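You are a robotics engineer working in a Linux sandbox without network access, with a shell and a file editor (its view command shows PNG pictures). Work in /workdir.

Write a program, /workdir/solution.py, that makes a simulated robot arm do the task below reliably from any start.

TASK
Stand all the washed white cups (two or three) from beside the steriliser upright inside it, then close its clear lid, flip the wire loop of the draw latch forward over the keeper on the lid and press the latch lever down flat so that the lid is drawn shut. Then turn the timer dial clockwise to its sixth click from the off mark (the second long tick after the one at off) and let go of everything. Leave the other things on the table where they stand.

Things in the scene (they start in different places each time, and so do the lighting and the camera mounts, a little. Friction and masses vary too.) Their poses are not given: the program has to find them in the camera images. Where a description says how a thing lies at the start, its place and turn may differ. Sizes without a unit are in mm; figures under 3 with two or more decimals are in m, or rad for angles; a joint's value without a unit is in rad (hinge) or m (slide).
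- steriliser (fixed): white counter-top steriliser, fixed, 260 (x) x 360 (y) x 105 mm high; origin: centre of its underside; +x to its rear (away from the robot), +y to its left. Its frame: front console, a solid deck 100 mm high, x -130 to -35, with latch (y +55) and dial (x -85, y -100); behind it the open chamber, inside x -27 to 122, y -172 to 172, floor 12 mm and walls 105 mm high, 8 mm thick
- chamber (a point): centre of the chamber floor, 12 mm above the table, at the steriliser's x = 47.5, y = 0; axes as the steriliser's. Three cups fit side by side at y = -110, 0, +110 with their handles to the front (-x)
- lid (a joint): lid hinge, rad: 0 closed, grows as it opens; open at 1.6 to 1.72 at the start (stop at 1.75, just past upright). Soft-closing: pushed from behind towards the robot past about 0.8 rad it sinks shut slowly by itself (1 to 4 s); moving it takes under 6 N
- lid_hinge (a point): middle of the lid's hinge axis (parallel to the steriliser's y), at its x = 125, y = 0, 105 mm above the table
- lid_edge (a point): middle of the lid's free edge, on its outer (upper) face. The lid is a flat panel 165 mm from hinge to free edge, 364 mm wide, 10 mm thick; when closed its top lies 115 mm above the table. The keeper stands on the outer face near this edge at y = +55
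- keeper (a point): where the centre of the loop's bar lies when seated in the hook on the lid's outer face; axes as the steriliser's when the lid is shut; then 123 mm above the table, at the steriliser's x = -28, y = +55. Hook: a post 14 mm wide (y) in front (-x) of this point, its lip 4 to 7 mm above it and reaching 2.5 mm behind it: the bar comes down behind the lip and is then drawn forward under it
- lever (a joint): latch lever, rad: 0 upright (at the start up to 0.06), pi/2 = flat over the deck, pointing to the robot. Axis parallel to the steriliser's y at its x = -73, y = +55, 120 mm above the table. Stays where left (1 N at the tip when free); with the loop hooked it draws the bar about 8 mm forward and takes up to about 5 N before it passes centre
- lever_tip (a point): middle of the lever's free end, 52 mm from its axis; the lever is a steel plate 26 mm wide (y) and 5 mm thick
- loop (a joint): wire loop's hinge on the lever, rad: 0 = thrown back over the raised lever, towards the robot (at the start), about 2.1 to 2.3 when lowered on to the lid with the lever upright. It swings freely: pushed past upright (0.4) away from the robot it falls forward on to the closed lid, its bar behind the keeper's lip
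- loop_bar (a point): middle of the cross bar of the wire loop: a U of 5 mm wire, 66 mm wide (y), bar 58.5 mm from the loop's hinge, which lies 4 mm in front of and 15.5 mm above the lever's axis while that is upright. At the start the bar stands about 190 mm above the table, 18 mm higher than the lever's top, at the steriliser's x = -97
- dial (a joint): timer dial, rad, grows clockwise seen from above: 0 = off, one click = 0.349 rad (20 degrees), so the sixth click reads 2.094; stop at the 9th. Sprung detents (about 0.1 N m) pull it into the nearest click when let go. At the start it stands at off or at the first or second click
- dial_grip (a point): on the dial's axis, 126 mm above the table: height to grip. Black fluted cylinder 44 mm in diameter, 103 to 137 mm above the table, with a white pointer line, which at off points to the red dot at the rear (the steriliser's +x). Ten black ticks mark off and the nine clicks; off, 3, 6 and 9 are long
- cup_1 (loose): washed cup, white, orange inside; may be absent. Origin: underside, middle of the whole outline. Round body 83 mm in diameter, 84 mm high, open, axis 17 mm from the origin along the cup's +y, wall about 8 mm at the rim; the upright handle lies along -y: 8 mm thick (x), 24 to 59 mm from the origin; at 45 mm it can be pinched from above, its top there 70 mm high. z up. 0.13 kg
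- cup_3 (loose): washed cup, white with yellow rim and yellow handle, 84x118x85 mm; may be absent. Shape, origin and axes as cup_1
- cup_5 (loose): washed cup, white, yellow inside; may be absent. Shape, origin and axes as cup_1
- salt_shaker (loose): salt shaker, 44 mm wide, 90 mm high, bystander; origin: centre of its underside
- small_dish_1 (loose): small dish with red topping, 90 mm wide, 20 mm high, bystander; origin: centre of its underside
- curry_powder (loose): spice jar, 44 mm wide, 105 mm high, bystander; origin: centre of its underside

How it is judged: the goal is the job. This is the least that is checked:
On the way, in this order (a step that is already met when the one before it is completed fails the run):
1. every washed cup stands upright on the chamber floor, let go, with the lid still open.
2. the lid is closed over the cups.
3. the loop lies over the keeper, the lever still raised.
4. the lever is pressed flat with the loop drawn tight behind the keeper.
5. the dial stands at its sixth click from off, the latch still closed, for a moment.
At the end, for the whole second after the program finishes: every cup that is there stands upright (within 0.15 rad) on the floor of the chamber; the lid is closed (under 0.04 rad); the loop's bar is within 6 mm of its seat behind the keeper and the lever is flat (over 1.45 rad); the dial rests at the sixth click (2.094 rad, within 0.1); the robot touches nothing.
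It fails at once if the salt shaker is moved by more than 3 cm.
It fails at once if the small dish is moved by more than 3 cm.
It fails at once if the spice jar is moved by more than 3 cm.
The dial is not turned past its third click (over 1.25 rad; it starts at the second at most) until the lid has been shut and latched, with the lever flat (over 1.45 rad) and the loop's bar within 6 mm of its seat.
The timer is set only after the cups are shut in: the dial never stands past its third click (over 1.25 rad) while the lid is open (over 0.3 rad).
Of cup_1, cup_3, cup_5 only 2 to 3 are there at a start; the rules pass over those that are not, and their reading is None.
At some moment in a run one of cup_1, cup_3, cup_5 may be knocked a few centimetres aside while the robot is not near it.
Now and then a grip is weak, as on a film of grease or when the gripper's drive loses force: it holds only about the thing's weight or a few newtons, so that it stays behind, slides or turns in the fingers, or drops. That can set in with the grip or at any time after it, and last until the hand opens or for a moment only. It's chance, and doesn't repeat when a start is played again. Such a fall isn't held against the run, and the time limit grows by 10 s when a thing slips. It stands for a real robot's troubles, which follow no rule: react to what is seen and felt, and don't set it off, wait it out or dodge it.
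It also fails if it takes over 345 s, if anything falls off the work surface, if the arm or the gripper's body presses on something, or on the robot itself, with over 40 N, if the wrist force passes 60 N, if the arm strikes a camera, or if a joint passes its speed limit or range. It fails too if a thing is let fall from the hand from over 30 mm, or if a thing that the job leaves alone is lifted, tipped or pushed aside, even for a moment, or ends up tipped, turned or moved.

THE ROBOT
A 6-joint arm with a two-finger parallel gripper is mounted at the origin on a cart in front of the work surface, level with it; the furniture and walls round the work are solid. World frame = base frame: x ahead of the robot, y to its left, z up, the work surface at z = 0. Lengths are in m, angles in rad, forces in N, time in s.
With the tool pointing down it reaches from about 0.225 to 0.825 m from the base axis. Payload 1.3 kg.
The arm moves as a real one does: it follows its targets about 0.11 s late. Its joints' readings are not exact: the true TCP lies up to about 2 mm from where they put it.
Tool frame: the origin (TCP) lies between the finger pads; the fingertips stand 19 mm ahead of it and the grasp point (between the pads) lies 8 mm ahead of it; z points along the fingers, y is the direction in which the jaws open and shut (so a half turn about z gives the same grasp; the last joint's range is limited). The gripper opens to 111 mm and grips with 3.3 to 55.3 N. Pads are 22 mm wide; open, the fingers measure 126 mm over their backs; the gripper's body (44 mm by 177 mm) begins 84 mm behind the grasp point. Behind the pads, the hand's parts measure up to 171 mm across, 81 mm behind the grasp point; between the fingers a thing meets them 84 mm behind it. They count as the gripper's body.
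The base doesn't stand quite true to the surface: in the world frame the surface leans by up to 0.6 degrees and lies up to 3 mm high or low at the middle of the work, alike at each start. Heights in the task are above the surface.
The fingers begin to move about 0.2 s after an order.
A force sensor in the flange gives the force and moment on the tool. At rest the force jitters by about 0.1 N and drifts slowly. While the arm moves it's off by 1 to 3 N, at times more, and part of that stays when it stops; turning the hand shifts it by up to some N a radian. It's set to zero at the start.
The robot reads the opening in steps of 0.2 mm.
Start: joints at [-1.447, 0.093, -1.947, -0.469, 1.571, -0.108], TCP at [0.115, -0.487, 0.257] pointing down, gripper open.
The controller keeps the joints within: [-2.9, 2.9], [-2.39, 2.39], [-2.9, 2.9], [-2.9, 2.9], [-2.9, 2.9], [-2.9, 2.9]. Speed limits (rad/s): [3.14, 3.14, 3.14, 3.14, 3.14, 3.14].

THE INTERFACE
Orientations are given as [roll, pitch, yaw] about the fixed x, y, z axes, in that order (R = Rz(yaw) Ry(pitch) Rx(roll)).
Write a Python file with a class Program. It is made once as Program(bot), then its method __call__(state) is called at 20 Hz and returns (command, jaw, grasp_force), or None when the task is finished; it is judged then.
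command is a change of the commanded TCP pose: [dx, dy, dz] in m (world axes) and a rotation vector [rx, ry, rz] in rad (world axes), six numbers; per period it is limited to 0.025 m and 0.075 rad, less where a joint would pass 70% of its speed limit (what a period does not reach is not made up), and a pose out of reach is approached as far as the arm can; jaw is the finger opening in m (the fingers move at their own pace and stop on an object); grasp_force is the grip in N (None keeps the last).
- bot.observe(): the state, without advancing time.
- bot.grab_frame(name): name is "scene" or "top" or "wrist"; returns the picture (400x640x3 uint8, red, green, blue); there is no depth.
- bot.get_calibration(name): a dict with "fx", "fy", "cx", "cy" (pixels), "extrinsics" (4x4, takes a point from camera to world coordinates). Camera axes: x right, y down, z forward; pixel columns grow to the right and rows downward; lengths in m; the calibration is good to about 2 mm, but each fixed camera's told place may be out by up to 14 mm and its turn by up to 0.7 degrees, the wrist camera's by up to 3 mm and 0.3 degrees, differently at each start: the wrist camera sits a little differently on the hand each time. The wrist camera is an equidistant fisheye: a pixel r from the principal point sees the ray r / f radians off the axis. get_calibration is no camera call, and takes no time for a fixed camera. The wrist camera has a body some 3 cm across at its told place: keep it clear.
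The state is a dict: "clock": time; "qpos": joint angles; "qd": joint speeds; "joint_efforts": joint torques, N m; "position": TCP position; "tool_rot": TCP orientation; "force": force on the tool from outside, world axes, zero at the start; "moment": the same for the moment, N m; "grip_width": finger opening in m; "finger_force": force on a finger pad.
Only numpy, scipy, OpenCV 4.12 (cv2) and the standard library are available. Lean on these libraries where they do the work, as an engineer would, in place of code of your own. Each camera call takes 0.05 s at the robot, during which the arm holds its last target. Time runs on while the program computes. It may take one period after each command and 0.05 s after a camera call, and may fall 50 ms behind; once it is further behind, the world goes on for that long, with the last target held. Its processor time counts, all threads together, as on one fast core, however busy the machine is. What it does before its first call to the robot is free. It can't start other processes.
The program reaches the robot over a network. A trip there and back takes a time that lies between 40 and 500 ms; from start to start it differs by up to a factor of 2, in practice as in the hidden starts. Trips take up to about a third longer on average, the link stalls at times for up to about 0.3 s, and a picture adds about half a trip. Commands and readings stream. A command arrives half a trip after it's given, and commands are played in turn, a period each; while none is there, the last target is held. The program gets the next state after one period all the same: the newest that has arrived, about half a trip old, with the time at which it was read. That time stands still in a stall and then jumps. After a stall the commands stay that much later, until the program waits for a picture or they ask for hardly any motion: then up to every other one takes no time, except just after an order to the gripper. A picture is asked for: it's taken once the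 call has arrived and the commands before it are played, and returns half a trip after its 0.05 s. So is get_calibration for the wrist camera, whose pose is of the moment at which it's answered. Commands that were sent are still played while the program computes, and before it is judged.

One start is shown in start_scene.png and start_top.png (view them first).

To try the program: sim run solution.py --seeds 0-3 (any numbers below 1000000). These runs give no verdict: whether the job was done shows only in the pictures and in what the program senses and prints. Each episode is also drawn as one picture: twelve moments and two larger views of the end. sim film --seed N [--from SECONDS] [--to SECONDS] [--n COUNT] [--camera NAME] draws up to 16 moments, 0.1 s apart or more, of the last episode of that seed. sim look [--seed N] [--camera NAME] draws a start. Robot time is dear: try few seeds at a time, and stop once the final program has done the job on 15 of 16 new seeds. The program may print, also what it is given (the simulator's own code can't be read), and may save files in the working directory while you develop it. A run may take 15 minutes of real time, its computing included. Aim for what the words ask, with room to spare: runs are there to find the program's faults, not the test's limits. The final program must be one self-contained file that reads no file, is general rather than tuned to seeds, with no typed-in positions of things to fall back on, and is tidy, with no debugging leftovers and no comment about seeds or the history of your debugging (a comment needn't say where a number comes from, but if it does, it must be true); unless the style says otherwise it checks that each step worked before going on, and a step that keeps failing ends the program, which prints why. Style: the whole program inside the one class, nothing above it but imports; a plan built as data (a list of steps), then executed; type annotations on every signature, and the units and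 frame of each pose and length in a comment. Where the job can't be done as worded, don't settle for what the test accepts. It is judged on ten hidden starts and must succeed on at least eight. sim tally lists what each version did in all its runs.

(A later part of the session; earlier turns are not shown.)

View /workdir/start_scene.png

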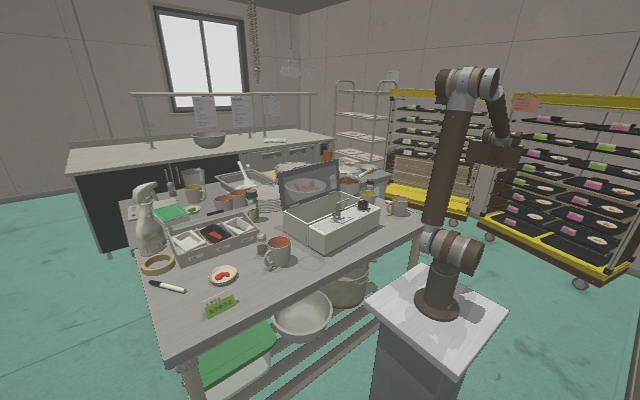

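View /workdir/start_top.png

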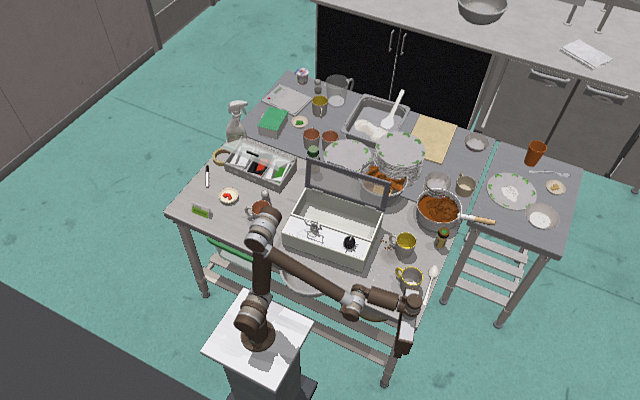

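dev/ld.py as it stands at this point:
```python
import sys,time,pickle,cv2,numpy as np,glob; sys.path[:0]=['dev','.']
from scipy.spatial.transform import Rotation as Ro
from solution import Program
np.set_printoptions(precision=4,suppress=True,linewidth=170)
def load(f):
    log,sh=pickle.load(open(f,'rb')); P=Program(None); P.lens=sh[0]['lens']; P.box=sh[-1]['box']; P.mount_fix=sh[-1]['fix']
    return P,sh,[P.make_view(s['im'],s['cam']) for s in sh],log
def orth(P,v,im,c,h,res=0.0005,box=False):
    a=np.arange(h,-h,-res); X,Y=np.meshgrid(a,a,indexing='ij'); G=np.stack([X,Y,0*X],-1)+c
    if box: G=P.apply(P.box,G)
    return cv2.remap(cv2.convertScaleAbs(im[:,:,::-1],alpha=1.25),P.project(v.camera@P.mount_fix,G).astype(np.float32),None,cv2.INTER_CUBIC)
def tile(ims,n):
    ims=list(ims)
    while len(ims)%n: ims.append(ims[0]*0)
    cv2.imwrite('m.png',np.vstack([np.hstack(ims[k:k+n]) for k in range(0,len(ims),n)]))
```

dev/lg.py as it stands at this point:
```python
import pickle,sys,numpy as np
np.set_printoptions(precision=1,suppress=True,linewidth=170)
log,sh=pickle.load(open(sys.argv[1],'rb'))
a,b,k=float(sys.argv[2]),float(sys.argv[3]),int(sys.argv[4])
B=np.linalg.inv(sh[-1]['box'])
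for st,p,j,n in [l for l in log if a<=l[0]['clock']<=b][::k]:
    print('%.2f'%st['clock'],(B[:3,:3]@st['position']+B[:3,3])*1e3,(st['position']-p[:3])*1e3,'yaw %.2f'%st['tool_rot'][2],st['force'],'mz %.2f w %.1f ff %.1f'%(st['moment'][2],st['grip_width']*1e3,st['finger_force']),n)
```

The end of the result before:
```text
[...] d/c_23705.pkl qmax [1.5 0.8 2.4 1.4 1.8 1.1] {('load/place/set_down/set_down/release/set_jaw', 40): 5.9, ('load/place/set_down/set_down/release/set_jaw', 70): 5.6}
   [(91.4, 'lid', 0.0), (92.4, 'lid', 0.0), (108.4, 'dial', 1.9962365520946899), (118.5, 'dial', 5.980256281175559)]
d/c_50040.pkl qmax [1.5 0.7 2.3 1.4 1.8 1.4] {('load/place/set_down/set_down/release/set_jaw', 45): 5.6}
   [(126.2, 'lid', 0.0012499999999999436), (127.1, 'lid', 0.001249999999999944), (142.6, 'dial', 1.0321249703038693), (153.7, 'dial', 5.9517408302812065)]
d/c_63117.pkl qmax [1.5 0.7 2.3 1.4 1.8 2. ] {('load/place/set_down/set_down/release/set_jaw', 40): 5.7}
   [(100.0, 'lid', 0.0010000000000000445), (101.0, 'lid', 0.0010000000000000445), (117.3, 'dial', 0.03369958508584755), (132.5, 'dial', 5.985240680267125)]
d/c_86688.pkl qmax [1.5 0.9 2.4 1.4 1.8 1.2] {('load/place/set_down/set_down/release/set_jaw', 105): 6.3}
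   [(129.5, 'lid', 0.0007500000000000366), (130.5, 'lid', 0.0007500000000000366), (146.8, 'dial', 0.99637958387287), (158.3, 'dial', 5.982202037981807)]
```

```bash
cd /workdir; cat > dev/t7.py <<'E'
from ld import *
import glob
for f in sorted(glob.glob('d/c_*')+glob.glob('d/b_*')):
    P,sh,V,log=load(f); P.mount_fix=np.eye(4); sc,P.box=P.find_box(V[1]); b0=P.box.copy(); r=P.fit_box(V[:5])
    print(f,round(sc,2),round(r,2),P.box[:3,3]-b0[:3,3],round(P.box_yaw()-np.arctan2(b0[1,0],b0[0,0]),3),Ro.from_matrix(P.box[:3,:3]).as_euler('xyz'),P.mount_fix[:3,3],Ro.from_matrix(P.mount_fix[:3,:3]).as_euler('xyz'))
P,sh,V,log=load('d/c_23168.pkl'); o=[]
for i in range(5):
    im=cv2.resize(cv2.convertScaleAbs(sh[i]['im'][:,:,::-1],alpha=1.2),None,fx=1.45,fy=1.45,interpolation=cv2.INTER_CUBIC)
    for u in P.project(V[i].camera@P.mount_fix,P.to_world(P.edge_points(0.016)[0])): cv2.circle(im,tuple(((u+.5)*1.45-.5).round().astype(int)),1,(0,0,255),-1)
    o.append(im[:450])
P,sh,V,log=load('d/c_17270.pkl')
for i in (7,8,9): o.append(cv2.resize(sh[i]['im'][:,:,::-1],None,fx=1.45,fy=1.45)[130:580])
tile(o,2)
E
python3 dev/t7.py; python3 dev/lg.py d/c_17270.pkl 30 40 5| cut -c1-130;  python3 dev/lg.py d/c_86688.pkl 59 72 5| cut -c1-130
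```

View /workdir/m.png

```text
d/b_07016.pkl 0.7 0.64 [ 0.0011  0.0018 -0.0033] 0.005 [ 0.0009 -0.0093 -0.0347] [-0.0011  0.0002 -0.0015] [-0.0011  0.0009 -0.0036]
d/b_22312.pkl 0.43 0.48 [-0.0052 -0.0004 -0.0057] -0.002 [ 0.0014 -0.0018  0.0382] [-0.      0.0012 -0.0023] [-0.0006 -0.0005 -0.0005]
d/b_23705.pkl 0.77 0.7 [ 0.0036  0.0023 -0.0044] -0.001 [-0.     -0.0074 -0.1215] [-0.0012 -0.0005 -0.0021] [-0.0001  0.0003 -0.0066]
d/b_50040.pkl 0.58 0.8 [ 0.0007  0.0009 -0.0057] 0.018 [-0.0005 -0.0052 -0.0623] [-0.0016  0.0021 -0.0021] [-0.0027  0.0013 -0.0069]
d/b_67011.pkl 0.74 0.74 [ 0.003  -0.0002 -0.004 ] 0.012 [ 0.0017 -0.0062  0.0122] [ 0.      0.0001 -0.0019] [-0.0003  0.0003 -0.0027]
d/b_81131.pkl 0.81 0.77 [ 0.0022 -0.0004 -0.0036] 0.006 [ 0.0014 -0.0056  0.0258] [-0.0005  0.0006 -0.0015] [-0.001   0.0016 -0.0043]
d/c_17270.pkl 0.75 0.77 [ 0.0047 -0.0013 -0.0053] 0.001 [ 0.0006 -0.0058  0.0011] [ 0.0011 -0.0001 -0.0024] [-0.0005  0.0028 -0.0035]
d/c_23168.pkl 0.47 0.32 [-0.0093  0.0013 -0.0025] -0.001 [ 0.0018 -0.001   0.0994] [-0.0006  0.0014 -0.0008] [-0.0013 -0.0007 -0.0004]
d/c_23705.pkl 0.76 0.68 [ 0.0039  0.002  -0.0045] -0.001 [-0.0003 -0.0072 -0.1213] [-0.0013 -0.0007 -0.0022] [-0.0001  0.0004 -0.0069]
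d/c_50040.pkl 0.59 0.81 [ 0.0007  0.0007 -0.0056] 0.018 [-0.0011 -0.0053 -0.0624] [-0.0015  0.002  -0.0021] [-0.0027  0.001  -0.0067]
d/c_63117.pkl 0.55 0.57 [ 0.003  -0.     -0.0045] 0.006 [ 0.001  -0.0063  0.0864] [-0.0011  0.0002 -0.002 ] [-0.0007  0.0024 -0.0056]
d/c_86688.pkl 0.6 0.79 [ 0.0022  0.0026 -0.0047] 0.019 [-0.0002 -0.0058 -0.1415] [-0.002  -0.0008 -0.0024] [ 0.0005 -0.0011 -0.0048]
30.04 [-144.8  332.2  110.3] [-0.1 -0.  19.9] yaw 1.57 [ 3.3 -1.2  0.8] mz 0.07 w 99.0 ff 0.0 load/pick/feel/move
30.29 [-144.9  332.2   98.2] [-0.1 -0.  19.9] yaw 1.57 [ 4.4 -1.3 -0. ] mz 0.08 w 99.0 ff 0.0 load/pick/feel/move
30.52 [-144.9  332.2   86.9] [-0.1 -0.  20.3] yaw 1.57 [ 3.9 -0.7 -0.4] mz 0.09 w 99.0 ff 0.0 load/pick/feel/move
30.78 [-145.   332.2   74.4] [-0.  -0.  10.7] yaw 1.57 [ 3.8 -1.3  0.4] mz 0.06 w 99.0 ff 0.0 load/pick/feel/settle
31.02 [-145.2  332.1   64.8] [-0.2 -0.1  1. ] yaw 1.57 [ 3.9 -1.   0.1] mz 0.07 w 99.0 ff 0.0 load/pick/feel/settle
31.26 [-145.   332.2   63.9] [-0.   0.   0.1] yaw 1.57 [ 3.7 -0.8  0.2] mz 0.08 w 99.0 ff 0.0 load/pick/set_jaw
31.53 [-145.   332.2   63.9] [-0.   0.   0.1] yaw 1.57 [ 3.7 -1.   0.1] mz 0.07 w 99.0 ff 0.0 load/pick/set_jaw
31.75 [-145.   332.2   63.9] [-0.   0.   0.1] yaw 1.57 [ 3.9 -0.9  0. ] mz 0.08 w 90.3 ff 0.0 load/pick/set_jaw
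32.04 [-144.9  332.    63.8] [ 0.1 -0.2  0. ] yaw 1.56 [ 4.8 -0.8 -1.8] mz 0.03 w 79.8 ff 20.0 load/pick/set_jaw
32.26 [-145.4  332.    63.5] [-0.4 -0.2 -0.8] yaw 1.56 [ 3.7 -1.2 -1.1] mz 0.07 w 79.8 ff 20.0 load/pick/move
32.53 [-145.4  332.    63.5] [ -0.4  -0.2 -10.2] yaw 1.57 [ 3.5 -0.9 -1. ] mz 0.05 w 79.8 ff 20.0 load/pick/move
32.68 [-145.5  331.8   63.4] [ -0.5  -0.4 -15.4] yaw 1.57 [ 4.2 -1.   0.1] mz 0.03 w 79.8 ff 20.0 load/pick/move
33.02 [-147.6  330.6   73.1] [-2.7 -1.6 -5.7] yaw 1.57 [ 4.  -1.  -1.9] mz 0.07 w 79.6 ff 20.0 load/pick/see_held/look/settle
33.27 [-145.8  331.7   77.9] [-0.9 -0.6 -0.9] yaw 1.57 [ 3.3 -1.  -1.6] mz 0.07 w 79.6 ff 20.0 load/pick/probe/settle
33.83 [-145.   332.1   78.7] [-0.1 -0.1  1.2] yaw 1.57 [ 3.8 -1.3 -1.7] mz 0.08 w 79.6 ff 20.0 load/pick/probe
34.12 [-145.   332.2   78.8] [-0.1 -0.1  2.4] yaw 1.57 [ 3.7 -1.4 -1.5] mz 0.06 w 79.6 ff 20.0 load/pick/probe
34.38 [-144.2  332.6   79.6] [0.7 0.4 3.3] yaw 1.57 [ 3.8 -1.2 -1.3] mz 0.07 w 79.6 ff 20.0 load/pick/probe
34.62 [-144.4  332.6   78.4] [0.6 0.3 2.1] yaw 1.57 [ 3.9 -0.9 -1.5] mz 0.08 w 79.6 ff 20.0 load/pick/probe
34.88 [-144.6  332.4   77. ] [0.3 0.2 2.2] yaw 1.57 [ 3.7 -1.1 -1.4] mz 0.08 w 79.6 ff 20.0 load/pick/probe
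35.12 [-144.5  332.5   75.7] [0.4 0.3 2.2] yaw 1.57 [ 3.5 -1.3 -1.5] mz 0.07 w 79.6 ff 20.0 load/pick/probe
35.37 [-144.3  332.6   74.9] [0.7 0.4 2.1] yaw 1.57 [ 3.5 -1.  -1. ] mz 0.07 w 79.6 ff 20.0 load/pick/probe
35.63 [-144.   332.8   73.8] [0.9 0.5 2.3] yaw 1.57 [ 3.9 -1.2 -0.8] mz 0.08 w 79.6 ff 20.0 load/pick/probe
35.88 [-144.8  332.3   72.1] [0.2 0.1 2.1] yaw 1.57 [ 3.7 -1.1 -1.1] mz 0.07 w 79.6 ff 20.0 load/pick/probe
36.12 [-144.9  332.2   70.9] [ 0.  -0.   2.2] yaw 1.57 [ 3.7 -1.2 -0.7] mz 0.08 w 79.6 ff 20.0 load/pick/probe
36.38 [-145.   332.2   69.5] [-0.  -0.   2.4] yaw 1.57 [ 3.7 -0.9 -0.9] mz 0.06 w 79.6 ff 20.0 load/pick/probe
36.62 [-144.8  332.4   68. ] [0.2 0.1 2. ] yaw 1.57 [ 3.7 -1.2 -0.4] mz 0.06 w 79.6 ff 20.0 load/pick/probe
36.87 [-144.4  332.9   67.6] [0.6 0.7 1.2] yaw 1.57 [ 3.3 -2.1  3.1] mz 0.11 w 79.6 ff 20.1 load/pick/probe/move
37.12 [-144.   332.9   67.3] [ 1.   0.7 -0.4] yaw 1.58 [ 2.9 -2.4  4.7] mz 0.13 w 79.6 ff 20.1 load/pick/release/set_jaw
37.37 [-143.8  331.9   66.9] [ 1.2 -0.4 -0.8] yaw 1.57 [ 3.3 -1.5  5.5] mz 0.10 w 79.6 ff 20.3 load/pick/release/set_jaw
37.63 [-145.3  328.    63. ] [-0.2 -4.2 -4.8] yaw 1.57 [ 2.6 -0.6 -1.5] mz 0.14 w 86.7 ff 0.0 load/pick/release/set_jaw
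37.88 [-146.4  329.8   63.5] [-1.4 -2.4 -9.8] yaw 1.57 [ 3.7 -1.2 -0.1] mz 0.08 w 90.9 ff 0.0 load/pick/release/move
38.12 [-147.   331.3   66.2] [ -2.   -0.9 -29.3] yaw 1.57 [ 3.6 -1.3 -0.1] mz 0.07 w 90.9 ff 0.0 load/pick/release/move
38.34 [-148.9  331.4   78.7] [ -3.9  -0.8 -39.6] yaw 1.57 [ 3.9 -0.8 -0.9] mz 0.08 w 91.1 ff 0.1 load/pick/release/move
38.62 [-146.4  332.7  106.2] [ -1.6   0.4 -21.5] yaw 1.57 [ 4.1 -1.5 -0. ] mz 0.07 w 90.9 ff 0.0 load/pick/release/move
38.88 [-144.8  332.4  126.3] [ -0.1   0.2 -25.5] yaw 1.57 [ 3.7 -1.   0.5] mz 0.09 w 90.9 ff 0.0 load/inspect/rise/move
39.12 [-145.7  331.4  132.2] [ -1.   -0.9 -78.3] yaw 1.57 [ 3.4 -1.6 -1.4] mz 0.06 w 90.9 ff 0.0 load/inspect/rise/move
39.38 [-144.5  332.   183.2] [ -0.2  -0.3 -62.4] yaw 1.57 [ 3.7 -0.3 -0.6] mz 0.09 w 90.9 ff 0.0 load/inspect/rise/move
39.63 [-143.8  332.4  237. ] [  0.3   0.1 -23.9] yaw 1.57 [ 3.  -1.1  0.1] mz 0.07 w 90.9 ff 0.0 load/inspect/travel/move
39.86 [-144.9  331.6  246.1] [ -1.4   1.2 -72.5] yaw 1.57 [ 3.4 -0.7 -1.3] mz 0.08 w 90.9 ff 0.0 load/inspect/travel/move
59.02 [ 129.4 -220.4  333.9] [-15.3  15.8   0. ] yaw -0.85 [0.8 0.1 0.3] mz 0.02 w 111.1 ff 0.0 load/pick/move
59.26 [ 139.6 -228.2  333.6] [-21.5  22.7  -0.2] yaw -0.98 [-0.6  1.4  1.4] mz 0.01 w 99.4 ff 0.0 load/pick/move
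59.48 [ 153.3 -243.2  332.1] [-23.5  20.3  -1.6] yaw -1.19 [-0.9  0.5  1. ] mz -0.00 w 99.0 ff 0.0 load/pick/move
59.77 [ 173.3 -262.5  332.5] [-8.2  0.2  1.3] yaw -1.46 [-0.7  0.9  0.7] mz 0.02 w 99.0 ff 0.0 load/pick/move
60.02 [ 179.8 -267.2  332.3] [-2.5 -5.4 47.4] yaw -1.54 [-0.9  0.9  1.2] mz 0.01 w 99.0 ff 0.0 load/pick/move
60.26 [ 183.1 -264.4  318.6] [ 1.3 -3.  94.6] yaw -1.54 [-0.5  1.6  1.4] mz -0.01 w 99.0 ff 0.0 load/pick/move
60.51 [ 183.1 -261.7  257.4] [ 2.1 -0.5 93.9] yaw -1.54 [-0.3  2.3  1.5] mz 0.00 w 99.0 ff 0.0 load/pick/move
60.77 [ 183.2 -261.8  194.2] [ 2.5 -0.6 55.5] yaw -1.54 [-0.2  1.5 -0.2] mz -0.01 w 99.0 ff 0.0 load/pick/move
61.01 [ 181.8 -261.6  145.6] [ 1.5 -0.2  6.9] yaw -1.54 [ 0.2  0.8 -0.5] mz -0.00 w 99.0 ff 0.0 load/pick/look/settle
61.27 [ 181.4 -261.7  140.6] [ 1.1 -0.3  1.8] yaw -1.54 [-0.7  1.2  0.9] mz -0.01 w 99.0 ff 0.0 load/pick/look/settle
61.82 [ 180.3 -261.5  139.3] [0.  0.  0.5] yaw -1.54 [-0.7  1.5  1. ] mz 0.00 w 99.0 ff 0.0 load/pick/feel/settle
62.08 [ 180.3 -261.6  138.5] [-0.4 -0.   2.6] yaw -1.54 [-0.6  0.9  1.2] mz -0.01 w 99.0 ff 0.0 load/pick/feel/move
62.33 [ 180.5 -261.6  138.5] [-1.7 -0.1 14.1] yaw -1.54 [-0.6  1.4  1.1] mz 0.01 w 99.0 ff 0.0 load/pick/feel/move
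62.56 [ 180.9 -261.7  130.8] [-2.  -0.3 18.5] yaw -1.54 [-0.8  1.6  0.6] mz -0.01 w 99.0 ff 0.0 load/pick/feel/move
62.83 [ 182.5 -261.2  117.8] [-0.4  0.  17.7] yaw -1.54 [-0.6  1.4  1.1] mz -0.02 w 99.0 ff 0.0 load/pick/feel/move
63.08 [ 182.7 -261.1  105.9] [-0.1  0.1 17.9] yaw -1.54 [-0.9  0.7  0.7] mz -0.02 w 99.0 ff 0.0 load/pick/feel/move
63.33 [ 182.6 -261.    93.8] [-0.1  0.1 17.9] yaw -1.54 [-0.1  1.6  0.1] mz -0.01 w 99.0 ff 0.0 load/pick/feel/move
63.57 [ 182.6 -261.1   82.5] [-0.   0.1 17.4] yaw -1.54 [-0.8  1.   0.9] mz 0.00 w 99.0 ff 0.0 load/pick/feel/move
63.83 [ 182.3 -261.    70. ] [-0.2  0.1  6.3] yaw -1.54 [-0.8  0.8  0.5] mz -0.00 w 99.0 ff 0.0 load/pick/feel/settle
64.08 [ 182.5 -261.1   65.4] [-0.   0.1  1.6] yaw -1.54 [-0.6  1.   1. ] mz -0.00 w 99.0 ff 0.0 load/pick/feel/settle
64.32 [ 182.5 -261.1   63.8] [-0.   0.1  0.1] yaw -1.54 [-0.7  1.   1.1] mz -0.01 w 99.0 ff 0.0 load/pick/set_jaw
64.58 [ 182.5 -261.    63.8] [-0.   0.1  0.1] yaw -1.54 [-0.5  1.2  0.8] mz 0.00 w 99.0 ff 0.0 load/pick/set_jaw
64.80 [ 182.5 -261.    63.9] [-0.   0.1  0.1] yaw -1.54 [-1.1  1.3  0.9] mz -0.02 w 80.6 ff 20.0 load/pick/set_jaw
65.07 [ 182.5 -261.    63.9] [-0.   0.1 -0.4] yaw -1.54 [-0.6  1.   0.6] mz -0.01 w 80.6 ff 20.0 load/pick/move
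65.33 [ 182.5 -261.    63.9] [-0.   0.1 -9.8] yaw -1.54 [-0.5  1.2  0.9] mz -0.01 w 80.6 ff 20.0 load/pick/move
65.56 [ 182.2 -261.    63.9] [ -0.3   0.2 -14.9] yaw -1.54 [-0.3  0.4  2.1] mz 0.03 w 80.6 ff 20.0 load/pick/move
65.80 [ 179.8 -260.4   69.7] [-2.6  1.1 -9.1] yaw -1.53 [-0.6  0.6 -0.3] mz -0.01 w 80.6 ff 20.0 load/pick/see_held/look/settle
66.08 [ 180.8 -260.6   75.9] [-1.7  0.7 -2.8] yaw -1.54 [-0.7  1.2 -0.7] mz 0.00 w 80.6 ff 20.0 load/pick/see_held/look/settle
66.33 [ 182.1 -260.9   78.1] [-0.5  0.3 -1. ] yaw -1.54 [-0.8  1.1 -0.5] mz -0.01 w 80.6 ff 20.0 load/place/carry/move
66.92 [ 182.5 -261.    78.7] [ -0.1   0.1 -29.6] yaw -1.54 [-0.8  1.  -0.6] mz -0.00 w 80.6 ff 20.0 load/place/carry/move
67.17 [ 181.5 -260.9   89.1] [ -1.1   0.4 -68.3] yaw -1.53 [-1.2  1.7 -1.3] mz -0.00 w 80.6 ff 20.0 load/place/carry/move
67.43 [ 183.4 -261.2  138. ] [  2.2  -0.6 -65.2] yaw -1.54 [-0.7  2.5 -0.9] mz -0.02 w 80.6 ff 20.0 load/place/carry/move
67.68 [ 183.2 -261.2  185.2] [ 23.   -6.6 -27.5] yaw -1.53 [ 0.   1.5 -0.9] mz 0.00 w 80.6 ff 20.0 load/place/carry/move
67.93 [ 175.  -258.1  219.3] [41.5 -9.9  6.6] yaw -1.42 [ 1.8  1.4 -0.3] mz 0.00 w 80.6 ff 20.0 load/place/carry/move
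68.18 [ 148.6 -251.7  218.9] [42.6 -7.3  6. ] yaw -1.18 [-0.3  0.8 -0.9] mz 0.01 w 80.6 ff 20.0 load/place/carry/move
68.43 [ 123.3 -248.6  219.3] [44.3 -8.1  6.3] yaw -0.94 [ 0.7  1.3 -0.2] mz 0.01 w 80.6 ff 20.0 load/place/carry/move
68.69 [  95.3 -245.2  219.7] [43.4 -8.4  6.5] yaw -0.68 [ 0.6  1.3 -1.2] mz 0.01 w 80.6 ff 20.0 load/place/carry/move
68.94 [  68.1 -242.   220. ] [37.  -7.1  6.7] yaw -0.44 [ 0.9  0.6 -1. ] mz 0.00 w 80.6 ff 20.0 load/place/carry/move
69.19 [  41.2 -241.6  220.2] [11.4 -3.2  6.8] yaw -0.20 [-0.1  0.  -1. ] mz -0.02 w 80.6 ff 20.0 load/place/see_held/look/settle
69.42 [  31.6 -243.7  219.6] [ 1.7 -3.9  6.1] yaw -0.13 [ 1.1  1.1 -0.1] mz -0.00 w 80.6 ff 20.0 load/place/see_held/look/settle
69.69 [  29.7 -240.7  216.5] [ 0.2 -0.7  3. ] yaw -0.14 [ 0.3  0.9 -0.8] mz 0.01 w 80.6 ff 20.0 load/place/see_held/look/settle
69.92 [  29.4 -240.   216. ] [0.  0.  2.5] yaw -0.14 [ 0.7  0.8 -0.2] mz 0.00 w 80.6 ff 20.0 load/place/see_held/look/settle
70.18 [  29.3 -239.9  215.1] [-0.   0.2  1.6] yaw -0.14 [ 0.4  0.6 -0.5] mz 0.01 w 80.6 ff 20.0 load/place/see_held/look/settle
70.95 [  29.3 -240.4  213.6] [-1.3 -5.7  0.1] yaw -0.14 [0.8 0.9 0.1] mz 0.00 w 80.6 ff 20.0 load/place/carry/move
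71.22 [  28.8 -240.2  213.1] [-10.8 -46.7  -0.4] yaw -0.14 [ 0.7  0.8 -0.2] mz 0.01 w 80.6 ff 20.0 load/place/carry/move
71.47 [  31.  -212.8  209.9] [-15.  -66.5  -3.7] yaw -0.15 [0.5 0.3 0.4] mz -0.00 w 80.6 ff 20.0 load/place/carry/move
71.72 [  34.9 -164.2  207.9] [-22.5 -51.9  -5.6] yaw -0.14 [0.2 0.1 0.5] mz 0.00 w 80.6 ff 20.0 load/place/carry/move
71.97 [  38.  -118.6  208.6] [-23.1  -7.4  -4.9] yaw -0.14 [-0.3  1.5 -0.6] mz 0.00 w 80.6 ff 20.0 load/place/set_down/set_down/se
```

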